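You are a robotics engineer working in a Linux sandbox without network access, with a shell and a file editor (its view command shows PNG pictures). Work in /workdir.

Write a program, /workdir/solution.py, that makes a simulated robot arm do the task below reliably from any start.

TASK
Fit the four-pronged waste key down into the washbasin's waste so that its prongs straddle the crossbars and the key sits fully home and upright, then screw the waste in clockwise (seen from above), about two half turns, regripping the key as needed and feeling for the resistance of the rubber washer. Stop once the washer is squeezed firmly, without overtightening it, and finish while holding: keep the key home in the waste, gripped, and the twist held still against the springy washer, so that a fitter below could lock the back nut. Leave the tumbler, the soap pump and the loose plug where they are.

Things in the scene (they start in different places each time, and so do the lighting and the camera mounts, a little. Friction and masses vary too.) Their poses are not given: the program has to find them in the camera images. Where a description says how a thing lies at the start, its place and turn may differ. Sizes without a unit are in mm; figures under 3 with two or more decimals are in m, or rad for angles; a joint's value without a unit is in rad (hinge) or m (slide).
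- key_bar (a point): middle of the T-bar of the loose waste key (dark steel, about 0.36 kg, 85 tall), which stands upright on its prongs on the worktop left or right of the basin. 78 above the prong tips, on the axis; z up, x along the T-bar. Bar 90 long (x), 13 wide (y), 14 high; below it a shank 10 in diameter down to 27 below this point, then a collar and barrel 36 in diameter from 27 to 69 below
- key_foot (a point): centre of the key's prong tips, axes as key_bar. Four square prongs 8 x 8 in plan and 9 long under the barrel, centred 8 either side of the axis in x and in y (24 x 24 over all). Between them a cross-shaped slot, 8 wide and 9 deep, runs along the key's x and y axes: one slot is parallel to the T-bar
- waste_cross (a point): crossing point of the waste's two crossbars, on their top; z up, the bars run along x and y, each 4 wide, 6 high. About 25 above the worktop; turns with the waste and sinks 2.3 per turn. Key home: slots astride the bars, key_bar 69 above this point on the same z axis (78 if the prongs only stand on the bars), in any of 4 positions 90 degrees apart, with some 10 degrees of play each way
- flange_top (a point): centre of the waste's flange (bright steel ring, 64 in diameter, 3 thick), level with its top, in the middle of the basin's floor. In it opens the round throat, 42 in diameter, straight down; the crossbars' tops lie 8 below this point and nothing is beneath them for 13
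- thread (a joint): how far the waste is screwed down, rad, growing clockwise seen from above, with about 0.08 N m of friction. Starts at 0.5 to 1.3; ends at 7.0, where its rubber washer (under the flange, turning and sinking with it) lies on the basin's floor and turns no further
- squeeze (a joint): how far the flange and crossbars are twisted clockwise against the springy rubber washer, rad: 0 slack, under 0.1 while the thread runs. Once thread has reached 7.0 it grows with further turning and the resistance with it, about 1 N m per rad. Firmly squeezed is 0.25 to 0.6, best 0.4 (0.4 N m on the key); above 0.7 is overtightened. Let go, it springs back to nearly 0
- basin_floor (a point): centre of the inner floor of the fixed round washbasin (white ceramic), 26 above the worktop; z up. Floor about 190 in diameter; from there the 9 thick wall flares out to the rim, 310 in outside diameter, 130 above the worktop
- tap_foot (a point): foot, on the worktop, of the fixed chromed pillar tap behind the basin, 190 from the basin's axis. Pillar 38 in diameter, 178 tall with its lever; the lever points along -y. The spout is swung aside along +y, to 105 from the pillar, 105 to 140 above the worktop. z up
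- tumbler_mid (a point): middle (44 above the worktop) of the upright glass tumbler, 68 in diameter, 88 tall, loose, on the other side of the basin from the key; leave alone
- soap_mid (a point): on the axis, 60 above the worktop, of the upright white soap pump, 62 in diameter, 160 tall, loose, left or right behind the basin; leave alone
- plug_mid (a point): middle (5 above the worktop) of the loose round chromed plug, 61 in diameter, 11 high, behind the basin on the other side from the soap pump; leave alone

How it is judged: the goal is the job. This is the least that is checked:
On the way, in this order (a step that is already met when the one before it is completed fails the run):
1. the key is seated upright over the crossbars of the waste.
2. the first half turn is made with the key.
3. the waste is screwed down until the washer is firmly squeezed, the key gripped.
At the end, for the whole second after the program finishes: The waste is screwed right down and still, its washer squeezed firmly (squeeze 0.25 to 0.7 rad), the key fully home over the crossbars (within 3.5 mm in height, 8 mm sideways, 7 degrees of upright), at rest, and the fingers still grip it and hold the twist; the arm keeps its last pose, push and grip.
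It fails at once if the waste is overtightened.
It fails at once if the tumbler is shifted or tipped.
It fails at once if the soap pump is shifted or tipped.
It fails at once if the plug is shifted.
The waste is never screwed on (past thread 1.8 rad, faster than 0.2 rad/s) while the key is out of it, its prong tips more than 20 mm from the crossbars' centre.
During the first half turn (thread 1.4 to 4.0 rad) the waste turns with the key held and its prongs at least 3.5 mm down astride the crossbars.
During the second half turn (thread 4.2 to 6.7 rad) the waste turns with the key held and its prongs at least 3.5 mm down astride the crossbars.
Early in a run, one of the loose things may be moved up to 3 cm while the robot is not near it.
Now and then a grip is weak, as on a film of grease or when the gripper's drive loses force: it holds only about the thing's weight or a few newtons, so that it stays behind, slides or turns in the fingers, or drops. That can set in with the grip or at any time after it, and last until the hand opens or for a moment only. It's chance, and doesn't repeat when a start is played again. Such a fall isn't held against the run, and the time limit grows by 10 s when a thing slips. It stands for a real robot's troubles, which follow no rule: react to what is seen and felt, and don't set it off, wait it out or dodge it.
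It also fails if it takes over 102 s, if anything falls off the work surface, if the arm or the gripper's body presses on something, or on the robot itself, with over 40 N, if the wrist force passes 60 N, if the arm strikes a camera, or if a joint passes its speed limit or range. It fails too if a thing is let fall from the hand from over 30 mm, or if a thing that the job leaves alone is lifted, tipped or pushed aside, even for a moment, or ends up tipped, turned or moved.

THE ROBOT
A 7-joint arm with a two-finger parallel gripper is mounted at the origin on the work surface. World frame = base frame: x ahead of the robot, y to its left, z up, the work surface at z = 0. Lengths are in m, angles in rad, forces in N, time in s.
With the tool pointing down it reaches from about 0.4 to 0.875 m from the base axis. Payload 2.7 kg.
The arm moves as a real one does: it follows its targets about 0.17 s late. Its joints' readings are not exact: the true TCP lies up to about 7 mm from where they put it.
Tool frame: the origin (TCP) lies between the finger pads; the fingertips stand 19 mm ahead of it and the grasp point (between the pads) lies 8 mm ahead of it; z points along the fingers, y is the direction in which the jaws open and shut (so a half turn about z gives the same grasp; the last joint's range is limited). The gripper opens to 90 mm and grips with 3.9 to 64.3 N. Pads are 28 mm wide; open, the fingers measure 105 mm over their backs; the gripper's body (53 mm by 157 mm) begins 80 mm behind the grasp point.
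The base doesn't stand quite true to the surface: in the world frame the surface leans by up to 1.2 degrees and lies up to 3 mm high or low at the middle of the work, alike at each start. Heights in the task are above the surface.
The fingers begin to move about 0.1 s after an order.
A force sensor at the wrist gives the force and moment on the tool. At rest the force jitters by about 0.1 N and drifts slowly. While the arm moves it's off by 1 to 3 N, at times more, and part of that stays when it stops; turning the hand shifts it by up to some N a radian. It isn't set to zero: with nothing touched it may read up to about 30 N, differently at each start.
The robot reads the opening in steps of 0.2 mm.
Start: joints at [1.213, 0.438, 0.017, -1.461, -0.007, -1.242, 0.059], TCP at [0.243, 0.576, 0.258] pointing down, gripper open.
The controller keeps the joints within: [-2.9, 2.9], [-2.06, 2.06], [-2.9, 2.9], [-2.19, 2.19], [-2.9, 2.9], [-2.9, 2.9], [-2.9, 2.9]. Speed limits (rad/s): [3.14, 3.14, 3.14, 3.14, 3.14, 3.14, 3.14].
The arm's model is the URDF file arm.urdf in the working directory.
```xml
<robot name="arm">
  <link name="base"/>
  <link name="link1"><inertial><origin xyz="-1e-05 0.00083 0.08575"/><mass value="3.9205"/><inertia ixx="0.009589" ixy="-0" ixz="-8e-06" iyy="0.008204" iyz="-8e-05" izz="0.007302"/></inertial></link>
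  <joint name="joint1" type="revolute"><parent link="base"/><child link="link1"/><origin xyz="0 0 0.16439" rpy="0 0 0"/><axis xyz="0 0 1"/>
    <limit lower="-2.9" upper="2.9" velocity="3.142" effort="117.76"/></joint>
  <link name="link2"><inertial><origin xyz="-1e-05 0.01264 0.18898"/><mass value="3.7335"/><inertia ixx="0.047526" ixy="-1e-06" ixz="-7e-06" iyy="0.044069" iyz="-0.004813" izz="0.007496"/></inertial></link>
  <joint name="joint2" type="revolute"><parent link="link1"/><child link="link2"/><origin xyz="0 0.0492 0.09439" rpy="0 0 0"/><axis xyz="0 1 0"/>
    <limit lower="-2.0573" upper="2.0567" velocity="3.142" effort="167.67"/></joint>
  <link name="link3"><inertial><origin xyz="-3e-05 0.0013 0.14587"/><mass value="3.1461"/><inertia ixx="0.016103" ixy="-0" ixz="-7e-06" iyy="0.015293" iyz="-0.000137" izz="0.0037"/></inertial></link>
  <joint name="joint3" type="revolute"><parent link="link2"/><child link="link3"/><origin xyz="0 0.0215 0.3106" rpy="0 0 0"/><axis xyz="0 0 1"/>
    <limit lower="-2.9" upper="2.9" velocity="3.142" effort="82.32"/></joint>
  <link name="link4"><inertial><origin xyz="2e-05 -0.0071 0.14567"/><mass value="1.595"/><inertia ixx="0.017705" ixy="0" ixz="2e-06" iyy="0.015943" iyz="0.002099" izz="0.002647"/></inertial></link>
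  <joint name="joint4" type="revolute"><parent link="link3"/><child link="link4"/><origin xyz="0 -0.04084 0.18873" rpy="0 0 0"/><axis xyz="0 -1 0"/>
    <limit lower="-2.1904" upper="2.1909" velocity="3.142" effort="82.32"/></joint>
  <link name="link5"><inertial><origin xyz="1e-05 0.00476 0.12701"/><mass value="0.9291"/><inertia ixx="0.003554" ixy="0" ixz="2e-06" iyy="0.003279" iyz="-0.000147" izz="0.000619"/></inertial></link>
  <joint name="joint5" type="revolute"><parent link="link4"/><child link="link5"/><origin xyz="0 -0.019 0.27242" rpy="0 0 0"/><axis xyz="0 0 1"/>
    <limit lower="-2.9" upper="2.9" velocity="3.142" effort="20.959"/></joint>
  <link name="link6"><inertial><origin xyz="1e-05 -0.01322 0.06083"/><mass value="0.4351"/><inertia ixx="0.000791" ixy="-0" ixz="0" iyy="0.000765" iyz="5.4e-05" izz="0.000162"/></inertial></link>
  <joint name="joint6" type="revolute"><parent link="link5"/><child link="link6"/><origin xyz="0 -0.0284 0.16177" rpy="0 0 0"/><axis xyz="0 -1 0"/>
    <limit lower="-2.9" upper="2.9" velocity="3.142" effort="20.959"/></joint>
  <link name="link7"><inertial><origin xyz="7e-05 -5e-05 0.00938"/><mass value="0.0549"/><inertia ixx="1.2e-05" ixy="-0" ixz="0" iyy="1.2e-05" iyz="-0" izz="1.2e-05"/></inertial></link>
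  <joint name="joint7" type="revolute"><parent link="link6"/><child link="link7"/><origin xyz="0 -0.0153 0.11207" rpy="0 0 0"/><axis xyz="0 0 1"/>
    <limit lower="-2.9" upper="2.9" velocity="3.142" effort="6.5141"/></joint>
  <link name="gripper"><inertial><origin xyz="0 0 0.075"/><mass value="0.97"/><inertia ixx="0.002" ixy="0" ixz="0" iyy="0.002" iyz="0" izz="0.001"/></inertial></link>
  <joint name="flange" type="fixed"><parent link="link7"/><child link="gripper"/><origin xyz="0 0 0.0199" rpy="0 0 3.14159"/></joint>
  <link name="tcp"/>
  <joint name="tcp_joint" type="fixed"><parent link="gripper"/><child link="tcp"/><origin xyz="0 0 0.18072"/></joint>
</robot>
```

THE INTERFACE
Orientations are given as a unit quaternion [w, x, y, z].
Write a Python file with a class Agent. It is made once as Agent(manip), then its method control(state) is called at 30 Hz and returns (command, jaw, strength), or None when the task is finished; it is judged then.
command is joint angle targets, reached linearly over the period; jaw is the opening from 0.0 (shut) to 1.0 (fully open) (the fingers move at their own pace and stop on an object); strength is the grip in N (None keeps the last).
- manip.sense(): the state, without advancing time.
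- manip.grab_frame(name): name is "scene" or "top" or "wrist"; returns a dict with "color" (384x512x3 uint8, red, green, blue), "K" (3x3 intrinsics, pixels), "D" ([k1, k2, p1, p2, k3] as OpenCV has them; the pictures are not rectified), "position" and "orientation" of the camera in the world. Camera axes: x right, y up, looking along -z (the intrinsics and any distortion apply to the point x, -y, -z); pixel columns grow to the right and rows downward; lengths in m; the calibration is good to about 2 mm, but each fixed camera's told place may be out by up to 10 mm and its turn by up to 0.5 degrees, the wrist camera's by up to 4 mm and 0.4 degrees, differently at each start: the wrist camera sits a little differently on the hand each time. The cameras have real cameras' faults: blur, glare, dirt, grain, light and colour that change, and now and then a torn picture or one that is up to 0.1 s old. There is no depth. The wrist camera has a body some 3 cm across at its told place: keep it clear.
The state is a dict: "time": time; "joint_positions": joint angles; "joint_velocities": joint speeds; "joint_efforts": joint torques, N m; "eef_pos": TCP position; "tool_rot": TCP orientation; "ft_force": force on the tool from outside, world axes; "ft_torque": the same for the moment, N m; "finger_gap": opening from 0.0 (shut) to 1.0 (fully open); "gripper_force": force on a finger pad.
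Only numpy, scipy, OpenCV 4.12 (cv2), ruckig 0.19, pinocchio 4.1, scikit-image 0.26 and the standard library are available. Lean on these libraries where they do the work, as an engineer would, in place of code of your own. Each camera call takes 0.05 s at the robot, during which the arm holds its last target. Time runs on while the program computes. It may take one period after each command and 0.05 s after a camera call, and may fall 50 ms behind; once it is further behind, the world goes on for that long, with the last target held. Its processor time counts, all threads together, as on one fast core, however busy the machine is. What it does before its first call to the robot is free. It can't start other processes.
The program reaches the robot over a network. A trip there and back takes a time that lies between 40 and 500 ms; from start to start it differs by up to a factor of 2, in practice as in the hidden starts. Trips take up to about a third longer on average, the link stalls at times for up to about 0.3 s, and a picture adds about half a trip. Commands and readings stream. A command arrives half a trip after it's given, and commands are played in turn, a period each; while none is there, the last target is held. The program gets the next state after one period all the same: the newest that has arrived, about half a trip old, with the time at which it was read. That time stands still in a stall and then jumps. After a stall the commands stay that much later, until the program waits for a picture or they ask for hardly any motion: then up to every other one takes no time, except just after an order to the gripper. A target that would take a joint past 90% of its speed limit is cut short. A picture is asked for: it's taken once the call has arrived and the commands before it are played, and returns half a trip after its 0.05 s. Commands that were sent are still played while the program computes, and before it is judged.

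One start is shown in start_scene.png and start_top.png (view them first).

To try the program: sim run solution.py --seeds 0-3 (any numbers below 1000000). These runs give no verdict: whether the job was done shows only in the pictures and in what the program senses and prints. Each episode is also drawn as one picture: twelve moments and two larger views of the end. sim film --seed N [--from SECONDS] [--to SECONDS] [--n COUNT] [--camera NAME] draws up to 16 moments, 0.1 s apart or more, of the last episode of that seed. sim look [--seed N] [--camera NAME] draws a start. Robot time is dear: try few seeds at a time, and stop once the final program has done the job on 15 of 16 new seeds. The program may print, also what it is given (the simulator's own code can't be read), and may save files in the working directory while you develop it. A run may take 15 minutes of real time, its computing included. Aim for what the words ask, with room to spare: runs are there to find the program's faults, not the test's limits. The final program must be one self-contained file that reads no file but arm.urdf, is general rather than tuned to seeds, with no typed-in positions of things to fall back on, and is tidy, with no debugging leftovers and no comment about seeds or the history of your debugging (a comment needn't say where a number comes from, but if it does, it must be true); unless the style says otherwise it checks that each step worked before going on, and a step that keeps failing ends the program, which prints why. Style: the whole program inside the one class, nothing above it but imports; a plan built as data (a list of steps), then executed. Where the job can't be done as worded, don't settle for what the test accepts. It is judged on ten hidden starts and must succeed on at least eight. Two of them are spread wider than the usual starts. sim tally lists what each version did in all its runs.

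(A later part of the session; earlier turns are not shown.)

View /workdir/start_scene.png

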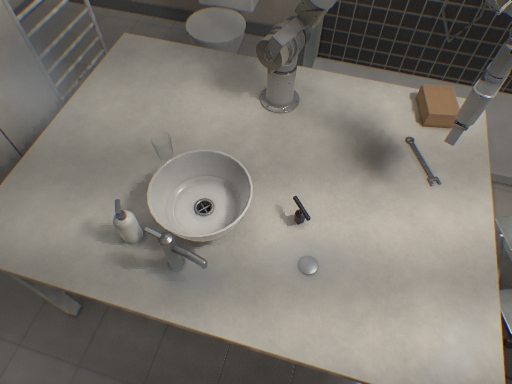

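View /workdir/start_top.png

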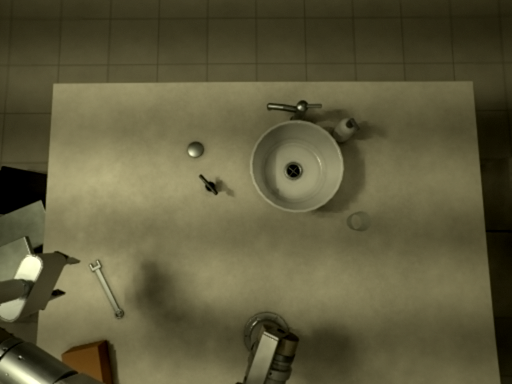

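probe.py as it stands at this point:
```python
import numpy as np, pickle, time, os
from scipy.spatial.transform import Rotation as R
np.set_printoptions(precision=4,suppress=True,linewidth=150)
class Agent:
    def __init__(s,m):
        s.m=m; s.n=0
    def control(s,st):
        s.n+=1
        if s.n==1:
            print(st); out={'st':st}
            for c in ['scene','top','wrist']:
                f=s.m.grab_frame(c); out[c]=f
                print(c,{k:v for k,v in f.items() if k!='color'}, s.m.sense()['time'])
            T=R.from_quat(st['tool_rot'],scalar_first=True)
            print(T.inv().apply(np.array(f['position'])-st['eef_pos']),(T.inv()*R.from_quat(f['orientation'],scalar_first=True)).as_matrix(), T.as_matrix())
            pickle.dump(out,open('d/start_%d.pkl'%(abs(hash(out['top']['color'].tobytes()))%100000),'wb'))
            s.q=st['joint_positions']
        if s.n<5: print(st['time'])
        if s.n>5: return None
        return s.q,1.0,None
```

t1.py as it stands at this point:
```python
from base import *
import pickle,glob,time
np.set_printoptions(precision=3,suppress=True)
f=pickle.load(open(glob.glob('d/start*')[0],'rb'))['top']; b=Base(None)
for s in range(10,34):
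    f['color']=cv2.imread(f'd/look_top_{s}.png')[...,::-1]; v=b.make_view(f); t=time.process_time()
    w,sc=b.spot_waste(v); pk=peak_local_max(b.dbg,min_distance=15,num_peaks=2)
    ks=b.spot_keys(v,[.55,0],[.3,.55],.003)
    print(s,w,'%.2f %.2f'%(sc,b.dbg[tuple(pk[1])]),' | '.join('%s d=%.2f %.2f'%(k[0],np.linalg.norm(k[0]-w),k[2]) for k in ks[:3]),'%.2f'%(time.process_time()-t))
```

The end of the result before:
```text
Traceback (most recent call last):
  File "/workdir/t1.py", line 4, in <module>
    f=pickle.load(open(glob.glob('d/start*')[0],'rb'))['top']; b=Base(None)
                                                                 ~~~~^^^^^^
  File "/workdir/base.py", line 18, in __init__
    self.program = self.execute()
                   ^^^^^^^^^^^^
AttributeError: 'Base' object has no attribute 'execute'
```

```bash
cd /workdir; sed -i 's/b=Base(None)/b=Base.__new__(Base)/' t1.py; python3 t1.py
```

```text
10 [0.604 0.023] 1.39 0.06 [ 0.379 -0.208] d=0.32 1.23 | [ 0.607 -0.004] d=0.03 0.46 | [ 0.799 -0.025] d=0.20 0.45 0.73
11 [ 0.451 -0.013] 0.54 0.04 [0.343 0.383] d=0.41 0.69 | [ 0.628 -0.085] d=0.19 0.25 | [ 0.475 -0.025] d=0.03 0.25 0.55
12 [ 0.481 -0.025] 1.36 0.03 [ 0.532 -0.274] d=0.25 1.18 | [ 0.679 -0.073] d=0.20 0.65 | [ 0.505 -0.019] d=0.02 0.47 0.64
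13 [0.544 0.056] 1.25 0.08 [ 0.484 -0.142] d=0.21 1.32 | [0.775 0.047] d=0.23 0.50 | [0.742 0.002] d=0.21 0.44 0.53
14 [ 0.598 -0.109] 1.31 0.10 [0.553 0.23 ] d=0.34 1.18 | [ 0.811 -0.046] d=0.22 0.60 | [ 0.709 -0.292] d=0.21 0.48 0.52
15 [ 0.538 -0.01 ] 1.17 0.05 [0.472 0.203] d=0.22 1.61 | [ 0.733 -0.097] d=0.21 0.51 | [0.562 0.002] d=0.03 0.46 0.53
16 [0.46  0.035] 1.39 0.04 [ 0.457 -0.298] d=0.33 0.79 | [0.673 0.038] d=0.21 0.49 | [0.439 0.035] d=0.02 0.43 0.57
17 [ 0.487 -0.088] 1.53 0.09 [0.397 0.209] d=0.31 1.28 | [ 0.703 -0.094] d=0.22 0.57 | [ 0.472 -0.109] d=0.03 0.48 0.54
18 [0.565 0.104] 1.00 0.05 [0.469 0.305] d=0.22 1.08 | [0.586 0.089] d=0.03 0.46 | [0.748 0.017] d=0.20 0.34 0.54
19 [0.484 0.14 ] 1.69 0.07 [0.406 0.434] d=0.30 2.00 | [0.661 0.077] d=0.19 0.61 | [ 0.733 -0.292] d=0.50 0.45 0.53
20 [ 0.481 -0.01 ] 1.27 0.04 [0.391 0.389] d=0.41 1.92 | [ 0.49  -0.034] d=0.03 0.48 | [ 0.682 -0.001] d=0.20 0.39 0.53
21 [0.589 0.05 ] 1.38 0.08 [0.454 0.332] d=0.31 1.43 | [ 0.808 -0.004] d=0.23 0.65 | [0.607 0.038] d=0.02 0.47 0.52
22 [0.472 0.014] 1.02 0.09 [0.514 0.326] d=0.31 1.58 | [ 0.481 -0.013] d=0.03 0.44 | [0.688 0.056] d=0.22 0.42 0.52
23 [0.607 0.077] 1.06 0.06 [ 0.475 -0.214] d=0.32 0.94 | [ 0.808 -0.001] d=0.22 0.50 | [0.457 0.023] d=0.16 0.33 0.52
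24 [0.55 0.08] 1.60 0.06 [ 0.472 -0.382] d=0.47 1.68 | [0.754 0.056] d=0.21 0.72 | [0.61  0.263] d=0.19 0.57 0.54
25 [ 0.544 -0.112] 1.02 0.08 [ 0.448 -0.391] d=0.30 0.88 | [ 0.562 -0.094] d=0.03 0.44 | [ 0.736 -0.142] d=0.19 0.42 0.56
26 [ 0.568 -0.052] 1.36 0.04 [0.406 0.326] d=0.41 1.79 | [ 0.766 -0.016] d=0.20 0.67 | [ 0.58 -0.07] d=0.02 0.45 0.56
27 [0.502 0.062] 1.24 0.04 [ 0.52  -0.157] d=0.22 1.48 | [ 0.361 -0.025] d=0.17 0.44 | [0.502 0.089] d=0.03 0.43 0.59
28 [0.487 0.08 ] 1.40 0.05 [ 0.505 -0.169] d=0.25 1.61 | [0.658 0.014] d=0.18 0.54 | [0.322 0.08 ] d=0.16 0.45 0.73
29 [ 0.481 -0.037] 1.44 0.05 [ 0.418 -0.289] d=0.26 1.28 | [ 0.673 -0.097] d=0.20 0.59 | [ 0.493 -0.061] d=0.03 0.44 0.56
30 [ 0.499 -0.073] 1.42 0.07 [0.529 0.434] d=0.51 1.62 | [ 0.703 -0.04 ] d=0.21 1.00 | [ 0.523 -0.064] d=0.03 0.45 0.56
31 [ 0.544 -0.13 ] 1.22 0.04 [ 0.451 -0.355] d=0.24 1.88 | [ 0.565 -0.136] d=0.02 0.52 | [ 0.745 -0.127] d=0.20 0.40 0.57
32 [ 0.553 -0.028] 1.37 0.07 [0.376 0.29 ] d=0.36 0.71 | [ 0.775 -0.028] d=0.22 0.61 | [ 0.76 -0.07] d=0.21 0.61 0.55
33 [0.541 0.011] 1.30 0.07 [ 0.352 -0.355] d=0.41 1.21 | [ 0.745 -0.028] d=0.21 0.66 | [ 0.562 -0.001] d=0.02 0.44 0.57
```

```bash
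cd /workdir; cat base.py > probe.py; cat >> probe.py <<'E'
import pickle
np.set_printoptions(precision=4,suppress=True,linewidth=150)
class Agent(Base):
    def control(s,st):
        s.log.append((s.tag,st,getattr(s,'pose',None)))
        return Base.control(s,st)
    log=[];frames=[];tag=''
    def snap(s,n,tag):
        f=s.manip.grab_frame(n); s.frames.append((tag,f,s.manip.sense(),s.pose.copy())); return s.make_view(f)
    def execute(s):
        s.log=[];s.frames=[]
        s.begin(); v=s.snap('top','top')
        w,_=s.spot_waste(v); k,yaw,_=s.spot_keys(v,[.55,0],[.3,.55],.003)[0]
        az=np.arctan2(w[1],w[0]); s.tag='go'
        yield from s.move([*w,.25,az+1.57])
        for z,a in [(.2,1.57),(.2,-1.57),(.115,-1.57),(.115,0),(.115,1.57)]:
            s.tag='turn'
            yield from s.move([*w,z,az+a]); yield from s.wait(.5); s.snap('wrist','waste')
        az=np.arctan2(k[1],k[0]); yaw=az+(yaw-az+np.pi/2)%np.pi-np.pi/2
        s.tag='go'
        yield from s.move([*w,.24,yaw]); yield from s.move([*k,.24,yaw]); yield from s.move([*k,.17,yaw]); yield from s.wait(.5)
        v=s.snap('wrist','key'); k,y2,sc=s.spot_keys(v,k,[.11,.11],.0015)[0]; yaw+=(y2-yaw+np.pi/2)%np.pi-np.pi/2
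        print(w,k,yaw,sc)
        s.jaw=.42
        yield from s.move([*k,.14,yaw]);yield from s.wait(.5);s.snap('wrist','key')
        yield from s.move([*k,.084,yaw],.1);yield from s.wait(.5);s.snap('wrist','key')
        s.tag='close'; s.jaw=0; yield from s.wait(1.2); s.snap('wrist','held')
        s.tag='lift'
        yield from s.move([*k,.094,yaw],.1);yield from s.wait(1)
        f0=s.state['ft_force'][2]; s.tag='press'
        while s.state['ft_force'][2]-f0<8 and s.pose[2]>.078: yield s.command(s.pose-[0,0,.0001,0])
        yield from s.wait(1); s.tag='up'
        yield from s.move([*k,.24,yaw],.2);yield from s.wait(.5);s.snap('wrist','held')
        yield from s.move([*w,.24,yaw],.2);yield from s.wait(.5);s.snap('wrist','held')
        yield from s.move([*w,.135,yaw],.2);yield from s.wait(.5);s.snap('wrist','held')
        pickle.dump((s.frames,s.log),open('d/p_%d_%d.pkl'%(w[0]*1000,w[1]*1000),'wb'))
E
time sim run probe.py --seeds 11,23,32; ls d/p_*
```

```text
seed 11: ran (36.92 s, 0.78 s of it while the program computed)
  peaks (forces smoothed over 0.04 s; joint_speed as a share of its limit): {'wrist_N': 11.66, 'joint_speed': 0.57}
  printed:
    [ 0.448 -0.01 ] [0.3425 0.4095] 1.3962634015954636 2.0600917
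seed 23: ran (38.63 s, 0.54 s of it while the program computed)
  peaks (forces smoothed over 0.04 s; joint_speed as a share of its limit): {'wrist_N': 11.77, 'joint_speed': 0.57}
  printed:
    [0.595 0.068] [ 0.488 -0.252] -1.7453292519943298 1.7209404
seed 32: ran (38.38 s, 0.65 s of it while the program computed)
  peaks (forces smoothed over 0.04 s; joint_speed as a share of its limit): {'wrist_N': 18.93, 'joint_speed': 0.57}
  printed:
    [ 0.535 -0.025] [0.392 0.282] -0.34906585039886595 2.1177745
seed 11 drawn, picture: /workdir/pics/film_5_11.png
seed 23 drawn, picture: /workdir/pics/film_5_23.png
seed 32 drawn, picture: /workdir/pics/film_5_32.png
3 run
d/p_448_-10.pkl
d/p_535_-25.pkl
d/p_595_67.pkl

real	0m37.676s
user	0m0.047s
sys	0m0.000s
```

```bash
cd /workdir; python3 -c "
import cv2,numpy as np,pickle,glob
cols=[]
for p in sorted(glob.glob('d/p_*')):
    F,L=pickle.load(open(p,'rb'))
    cols.append(np.vstack([F[i][1]['color'][60:330,:,::-1] for i in (1,3,6,8,9,10,12)]))
cv2.imwrite('m.png',np.hstack(cols))"
```

View /workdir/m.png

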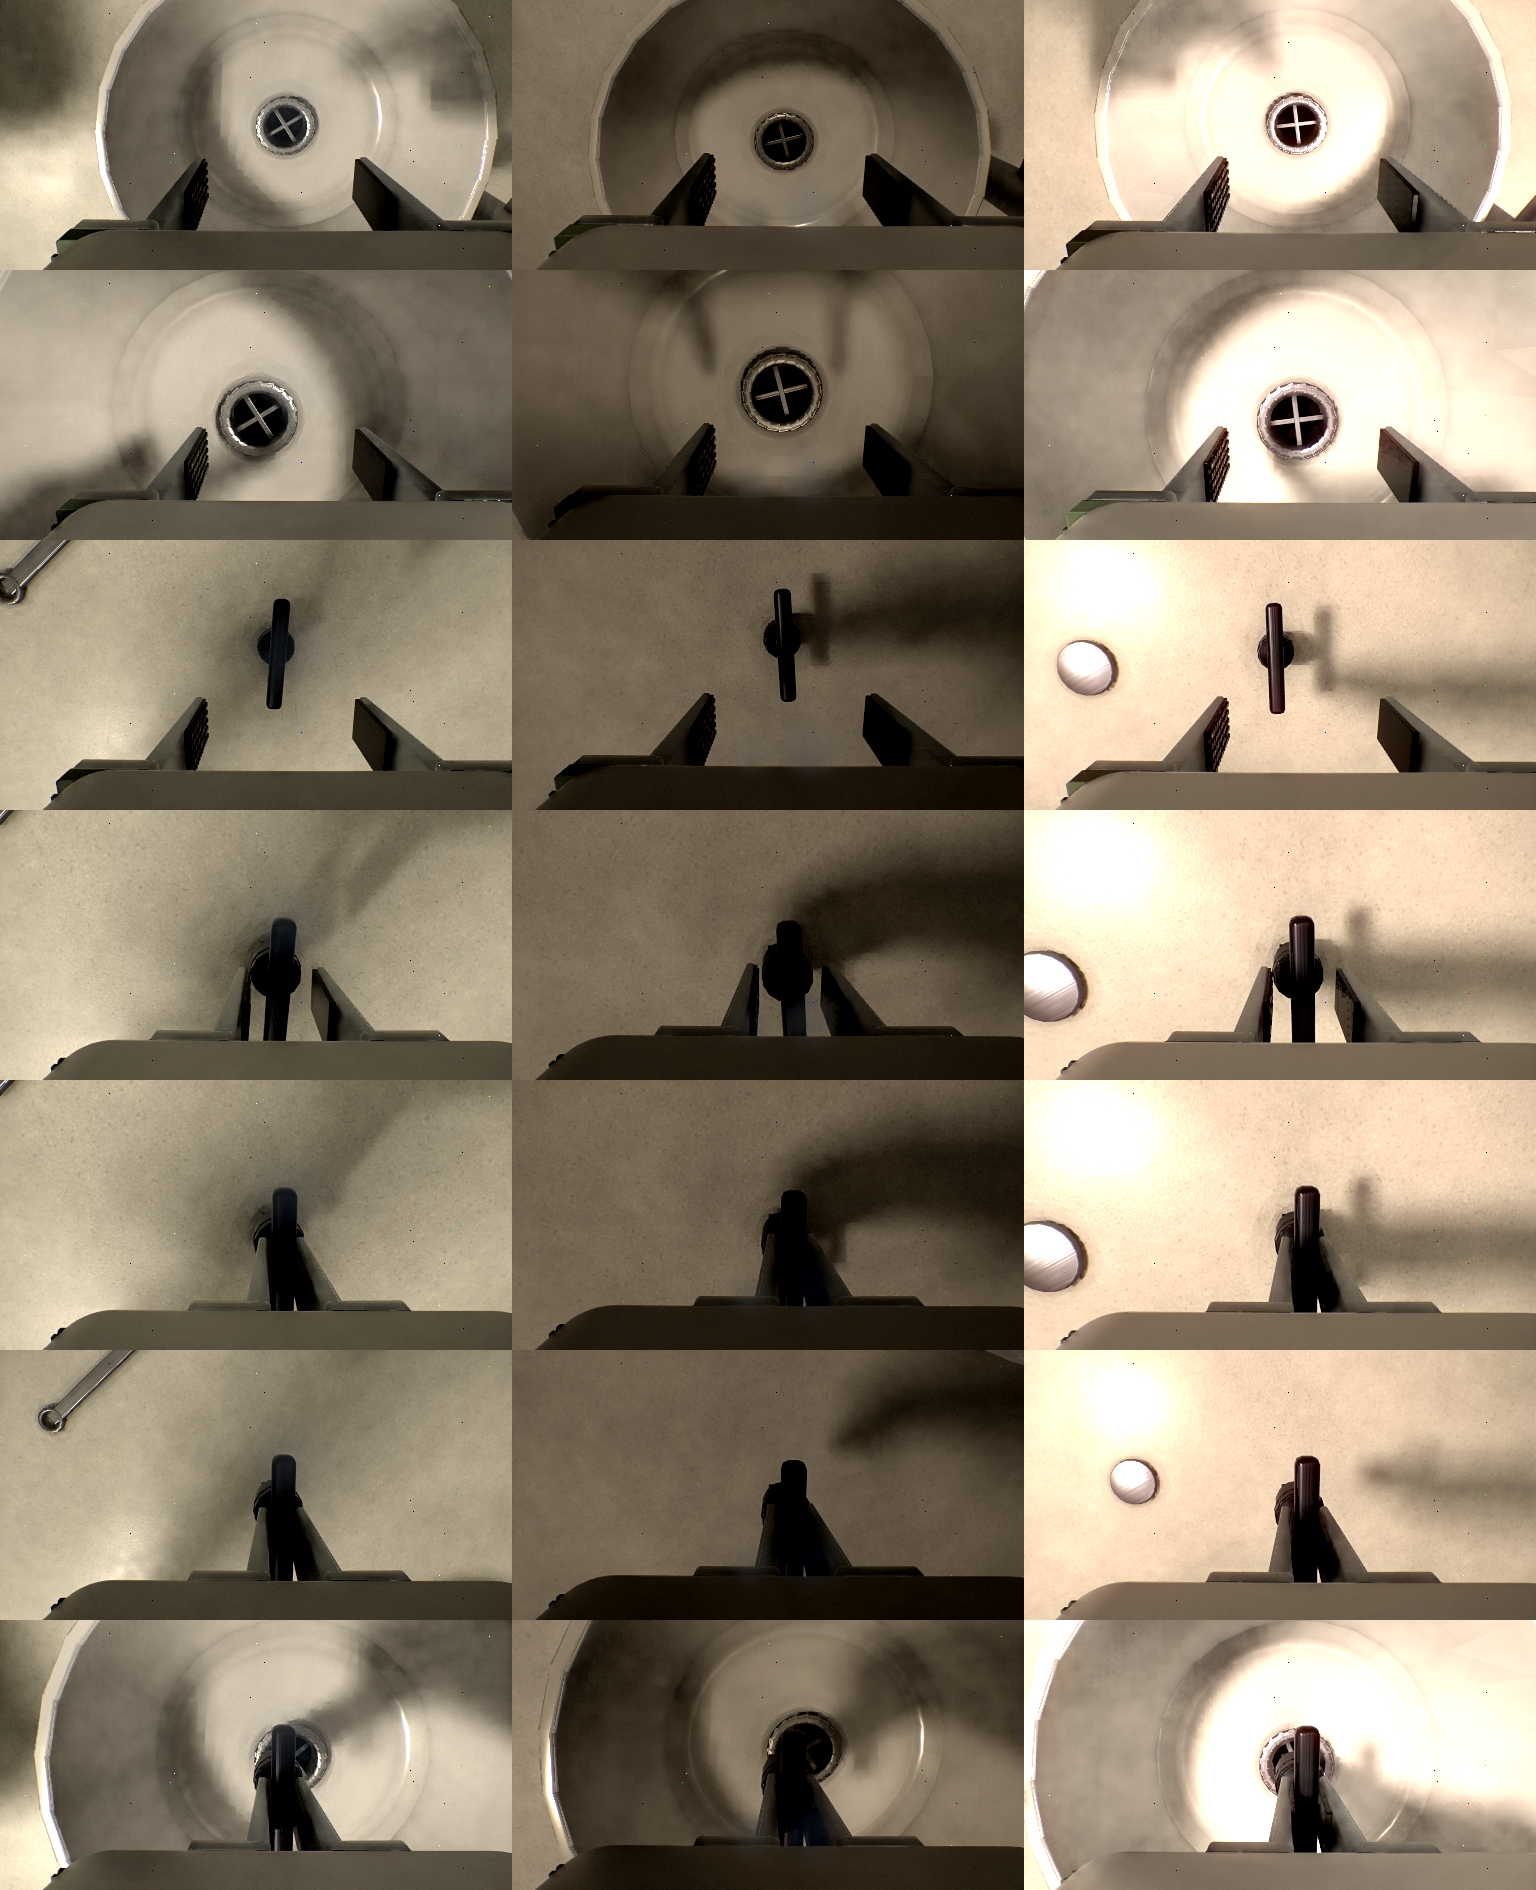

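```bash
cd /workdir; cat > plot.py <<'E'
import cv2,numpy as np,pickle,sys
from scipy.spatial.transform import Rotation as R
def plot(p,t0=0,t1=999,out='m.png'):
    F,L=pickle.load(open(p,'rb')); L=[l for l in L if t0<=l[1]['time']<=t1 and l[2] is not None]
    g=lambda k:np.array([l[1][k] for l in L]); t=g('time'); P=np.array([l[2] for l in L])
    rows=[('F',g('ft_force')-g('ft_force')[0]),('Txy',(g('ft_torque')-g('ft_torque')[0])[:,:2]),('Tz',g('ft_torque')[:,2:]),('z mm',np.c_[g('eef_pos')[:,2],P[:,2]]*1e3),('xy mm',np.c_[g('eef_pos')[:,:2]-P[-1,:2],P[:,:2]-P[-1,:2]]*1e3),('q7',g('joint_positions')[:,6:]),('gap mm',np.minimum(g('finger_gap')[:,None]*90,20)),('grip',g('gripper_force')[:,None])]
    W,H=1500,170; im=np.full((H*len(rows)+20,W+70,3),255,np.uint8); X=lambda a:(60+(a-t[0])/(t[-1]-t[0])*W)
    for s in range(int(t[0])+1,int(t[-1])+1):
        cv2.line(im,(int(X(s)),0),(int(X(s)),H*len(rows)),(230,)*3); cv2.putText(im,str(s),(int(X(s))-6,H*len(rows)+14),0,.35,0)
    for i,(n,a) in enumerate(rows):
        lo,hi=a.min(),a.max()+1e-9; Y=lambda v:i*H+H-10-(v-lo)/(hi-lo)*(H-20)
        for v in np.linspace(lo,hi,5): cv2.line(im,(60,int(Y(v))),(W+60,int(Y(v))),(220,)*3); cv2.putText(im,'%.3f'%v,(0,int(Y(v))+4),0,.38,0)
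        for j in range(a.shape[1]): cv2.polylines(im,[np.c_[X(t),Y(a[:,j])].astype(np.int32)],False,[(0,0,220),(0,150,0),(220,0,0),(0,0,0)][j],1,cv2.LINE_AA)
        cv2.putText(im,n,(70,i*H+25),0,.55,0)
    cv2.imwrite(out,im)
if __name__=='__main__': plot(sys.argv[1],*map(float,sys.argv[2:4]),*sys.argv[4:])
E
python3 plot.py d/p_535_-25.pkl 0 99 m1.png; python3 plot.py d/p_535_-25.pkl 21 31 m2.png
python3 -c "
import cv2,numpy as np,pickle,glob
cols=[]
for p in sorted(glob.glob('d/p_*')):
    F,L=pickle.load(open(p,'rb'))
    cols.append(np.vstack([cv2.resize((255*(F[i][1]['color'][y:y+130,215:340,::-1]/255)**.6).astype('u1'),None,fx=4,fy=4,interpolation=cv2.INTER_CUBIC) for i,y in ((3,135),(6,105),(10,150))]))
cv2.imwrite('m.png',np.hstack(cols))"
```

View /workdir/m1.png

View /workdir/m2.png

View /workdir/m.png

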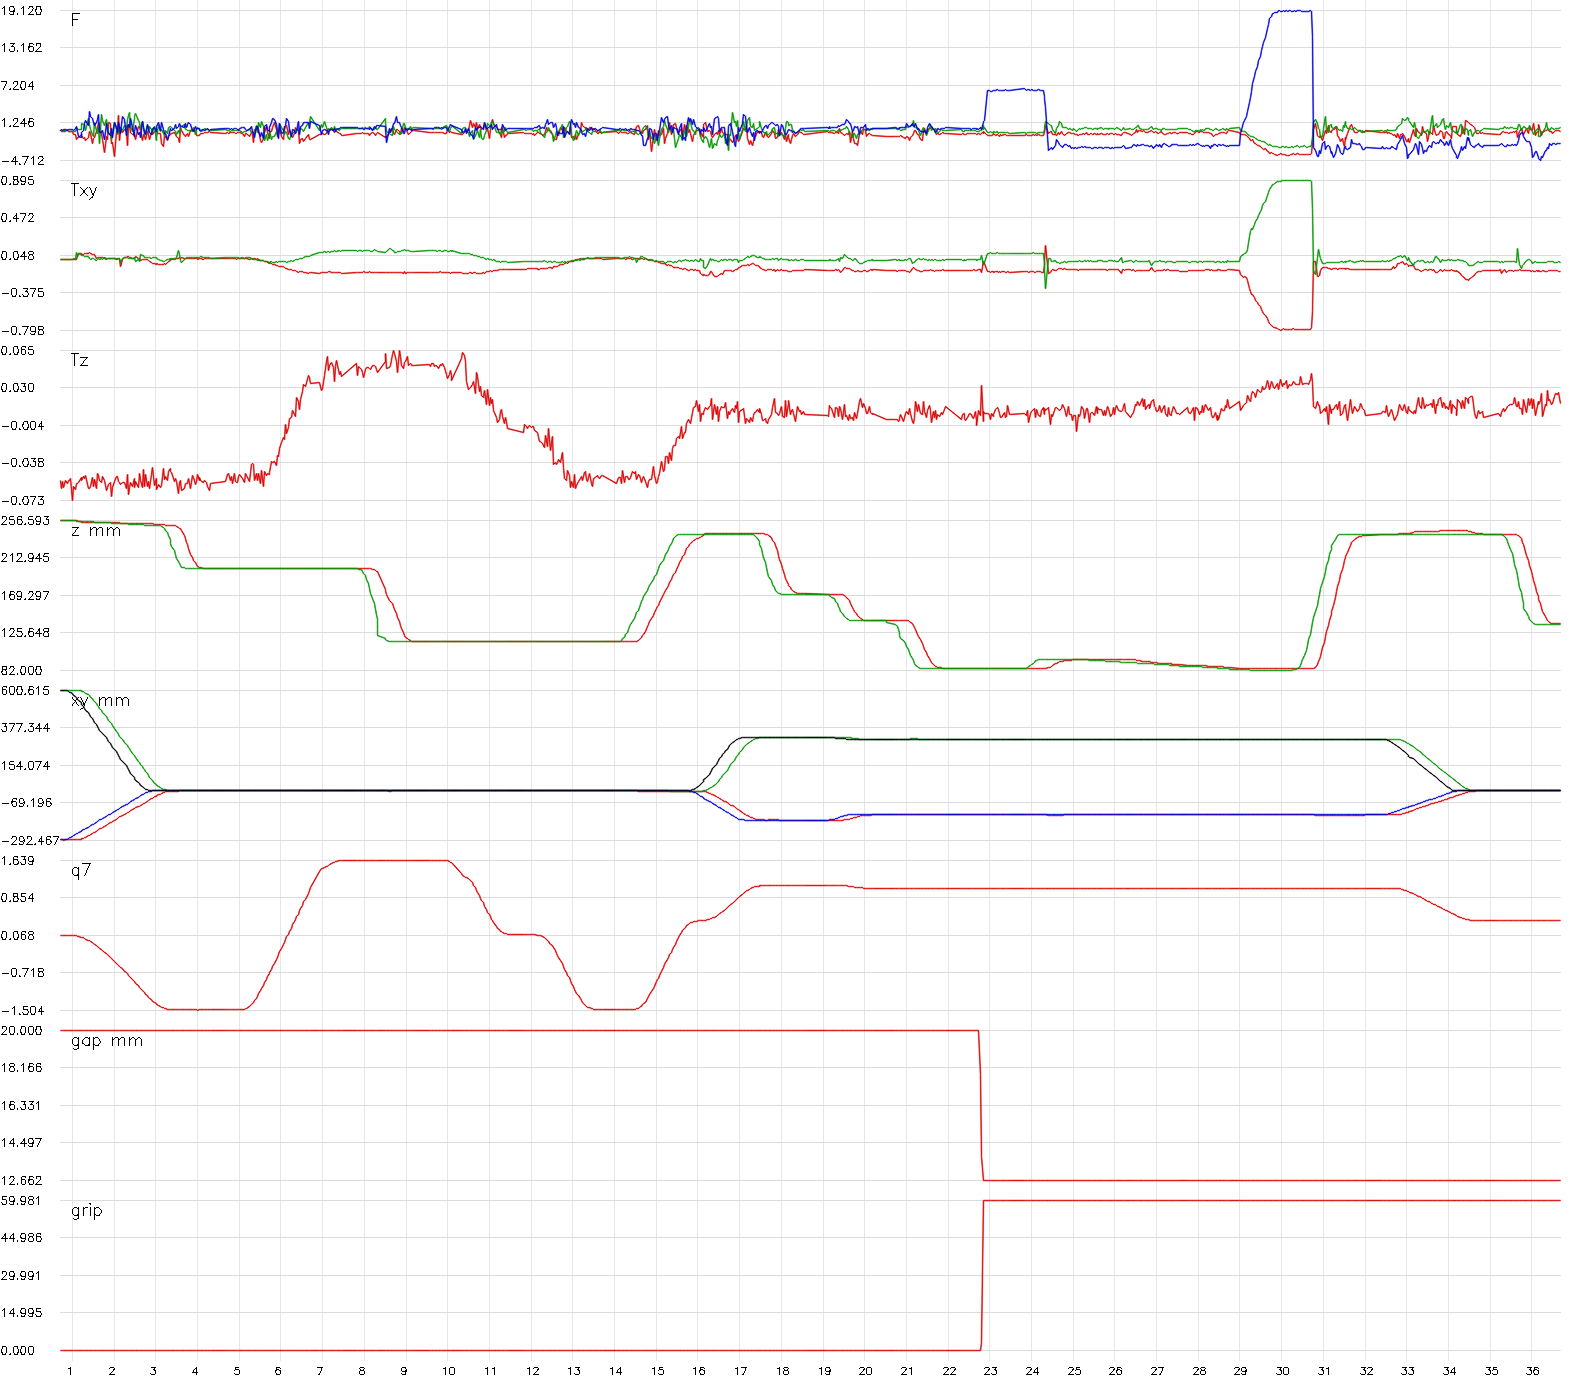

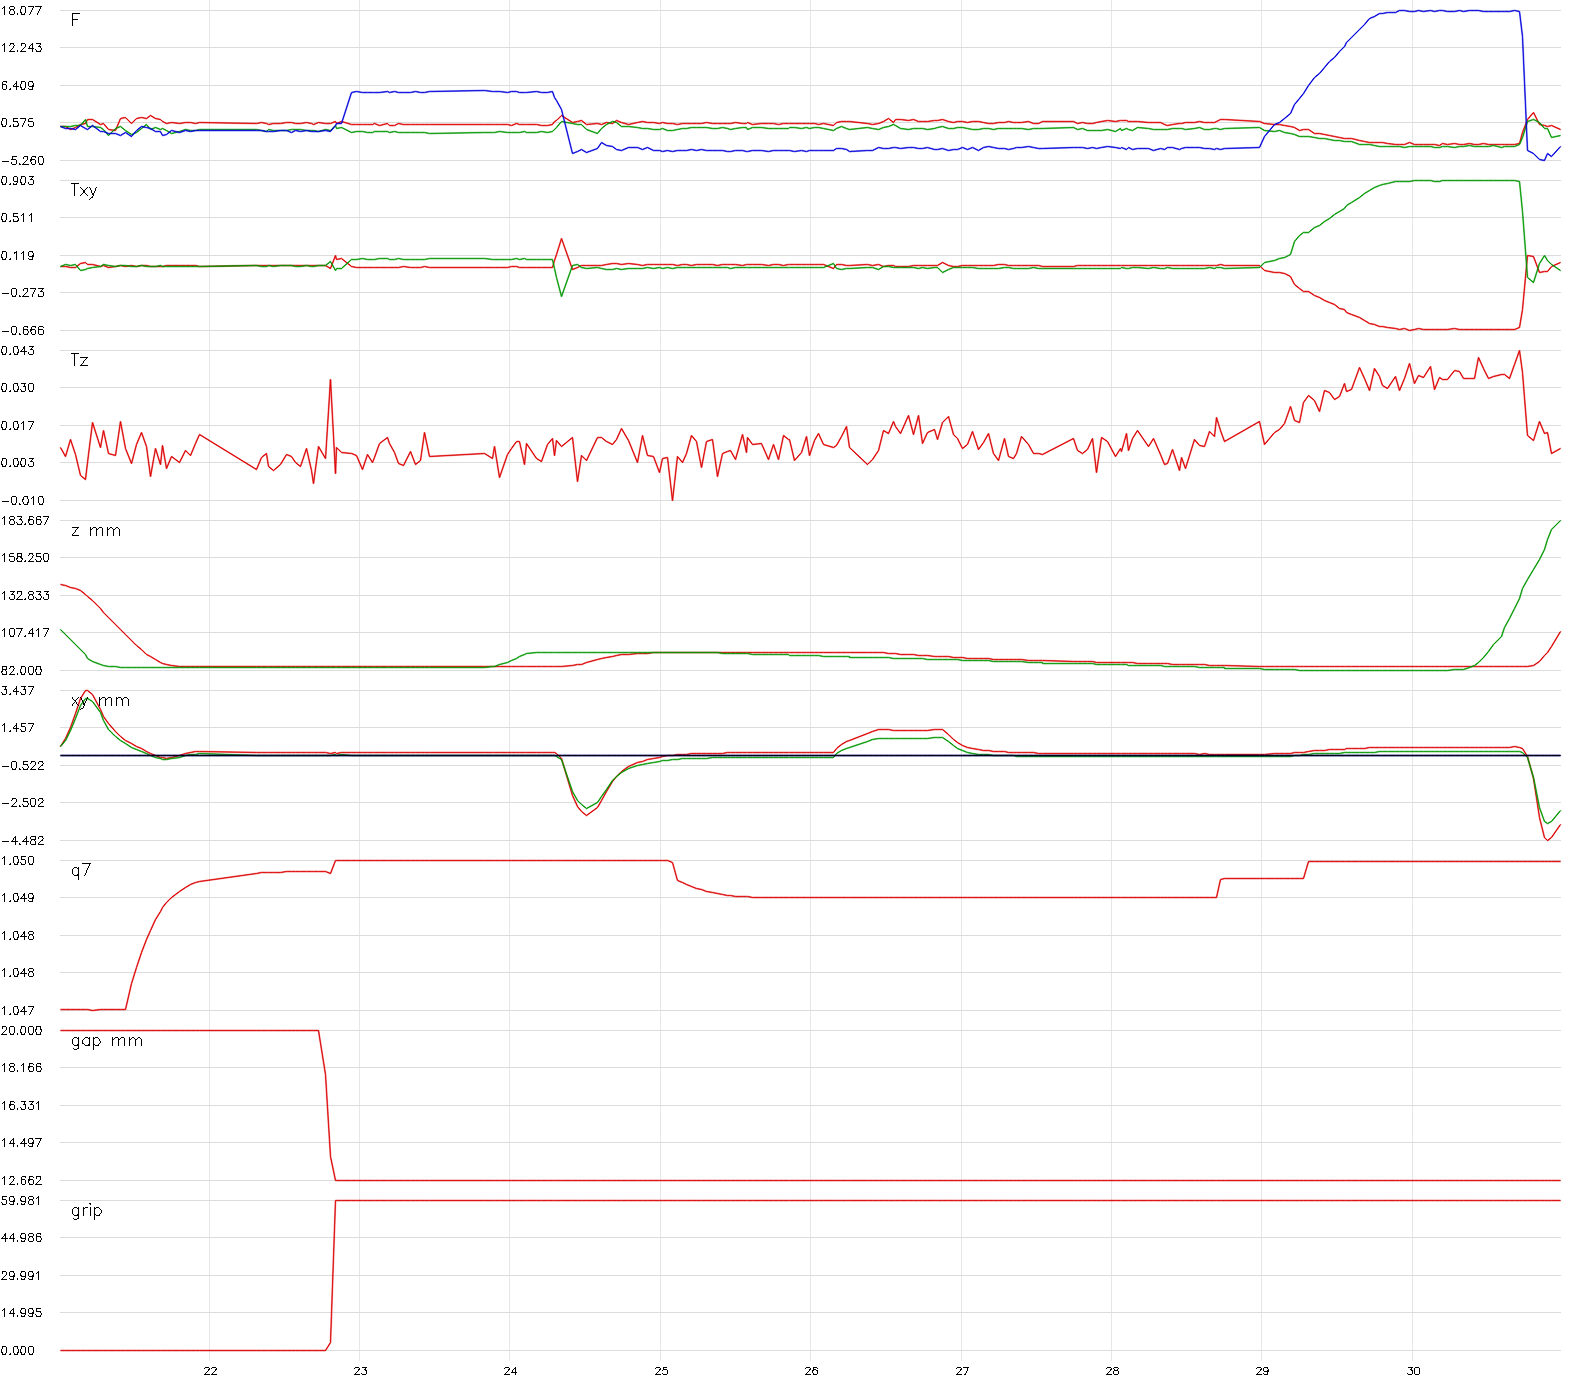

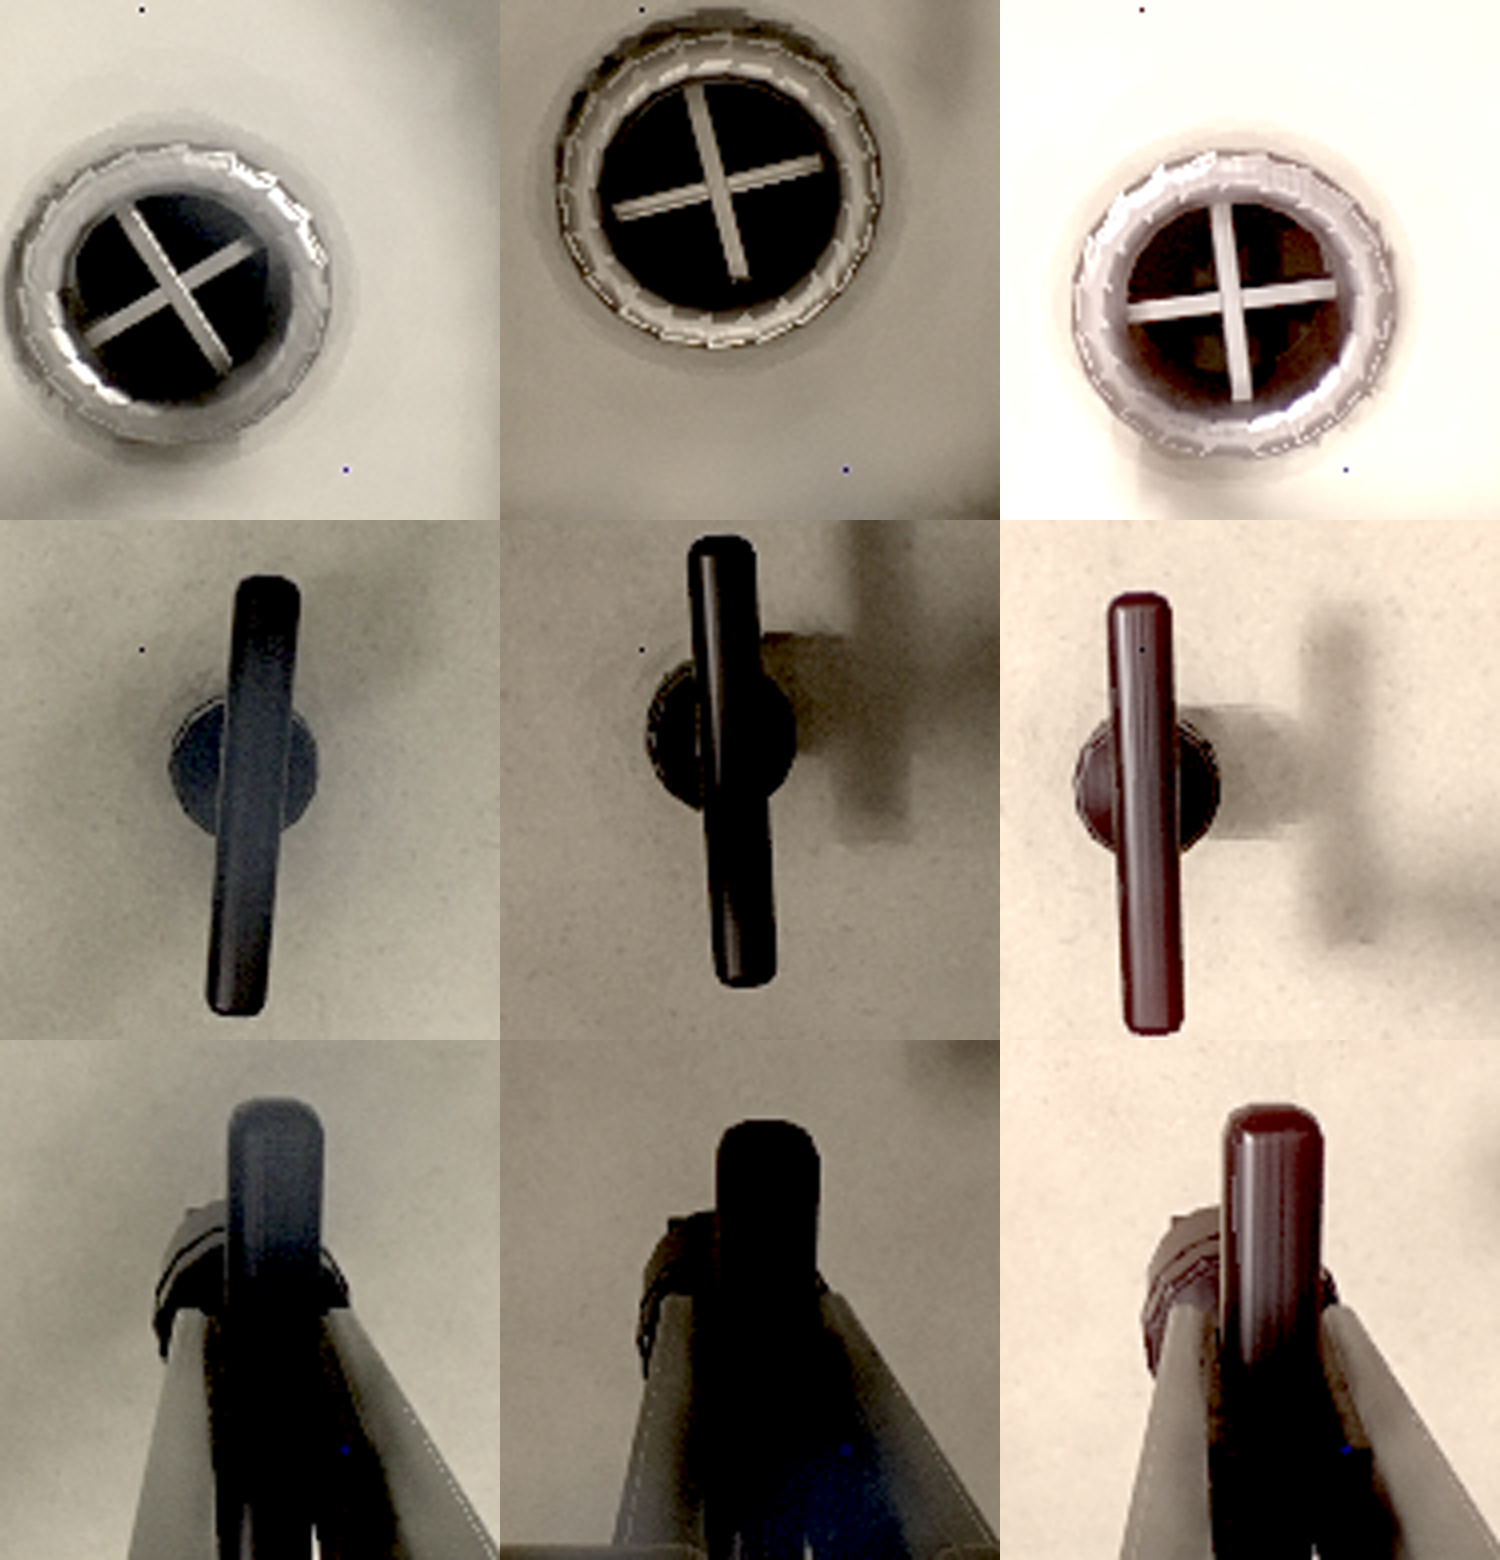

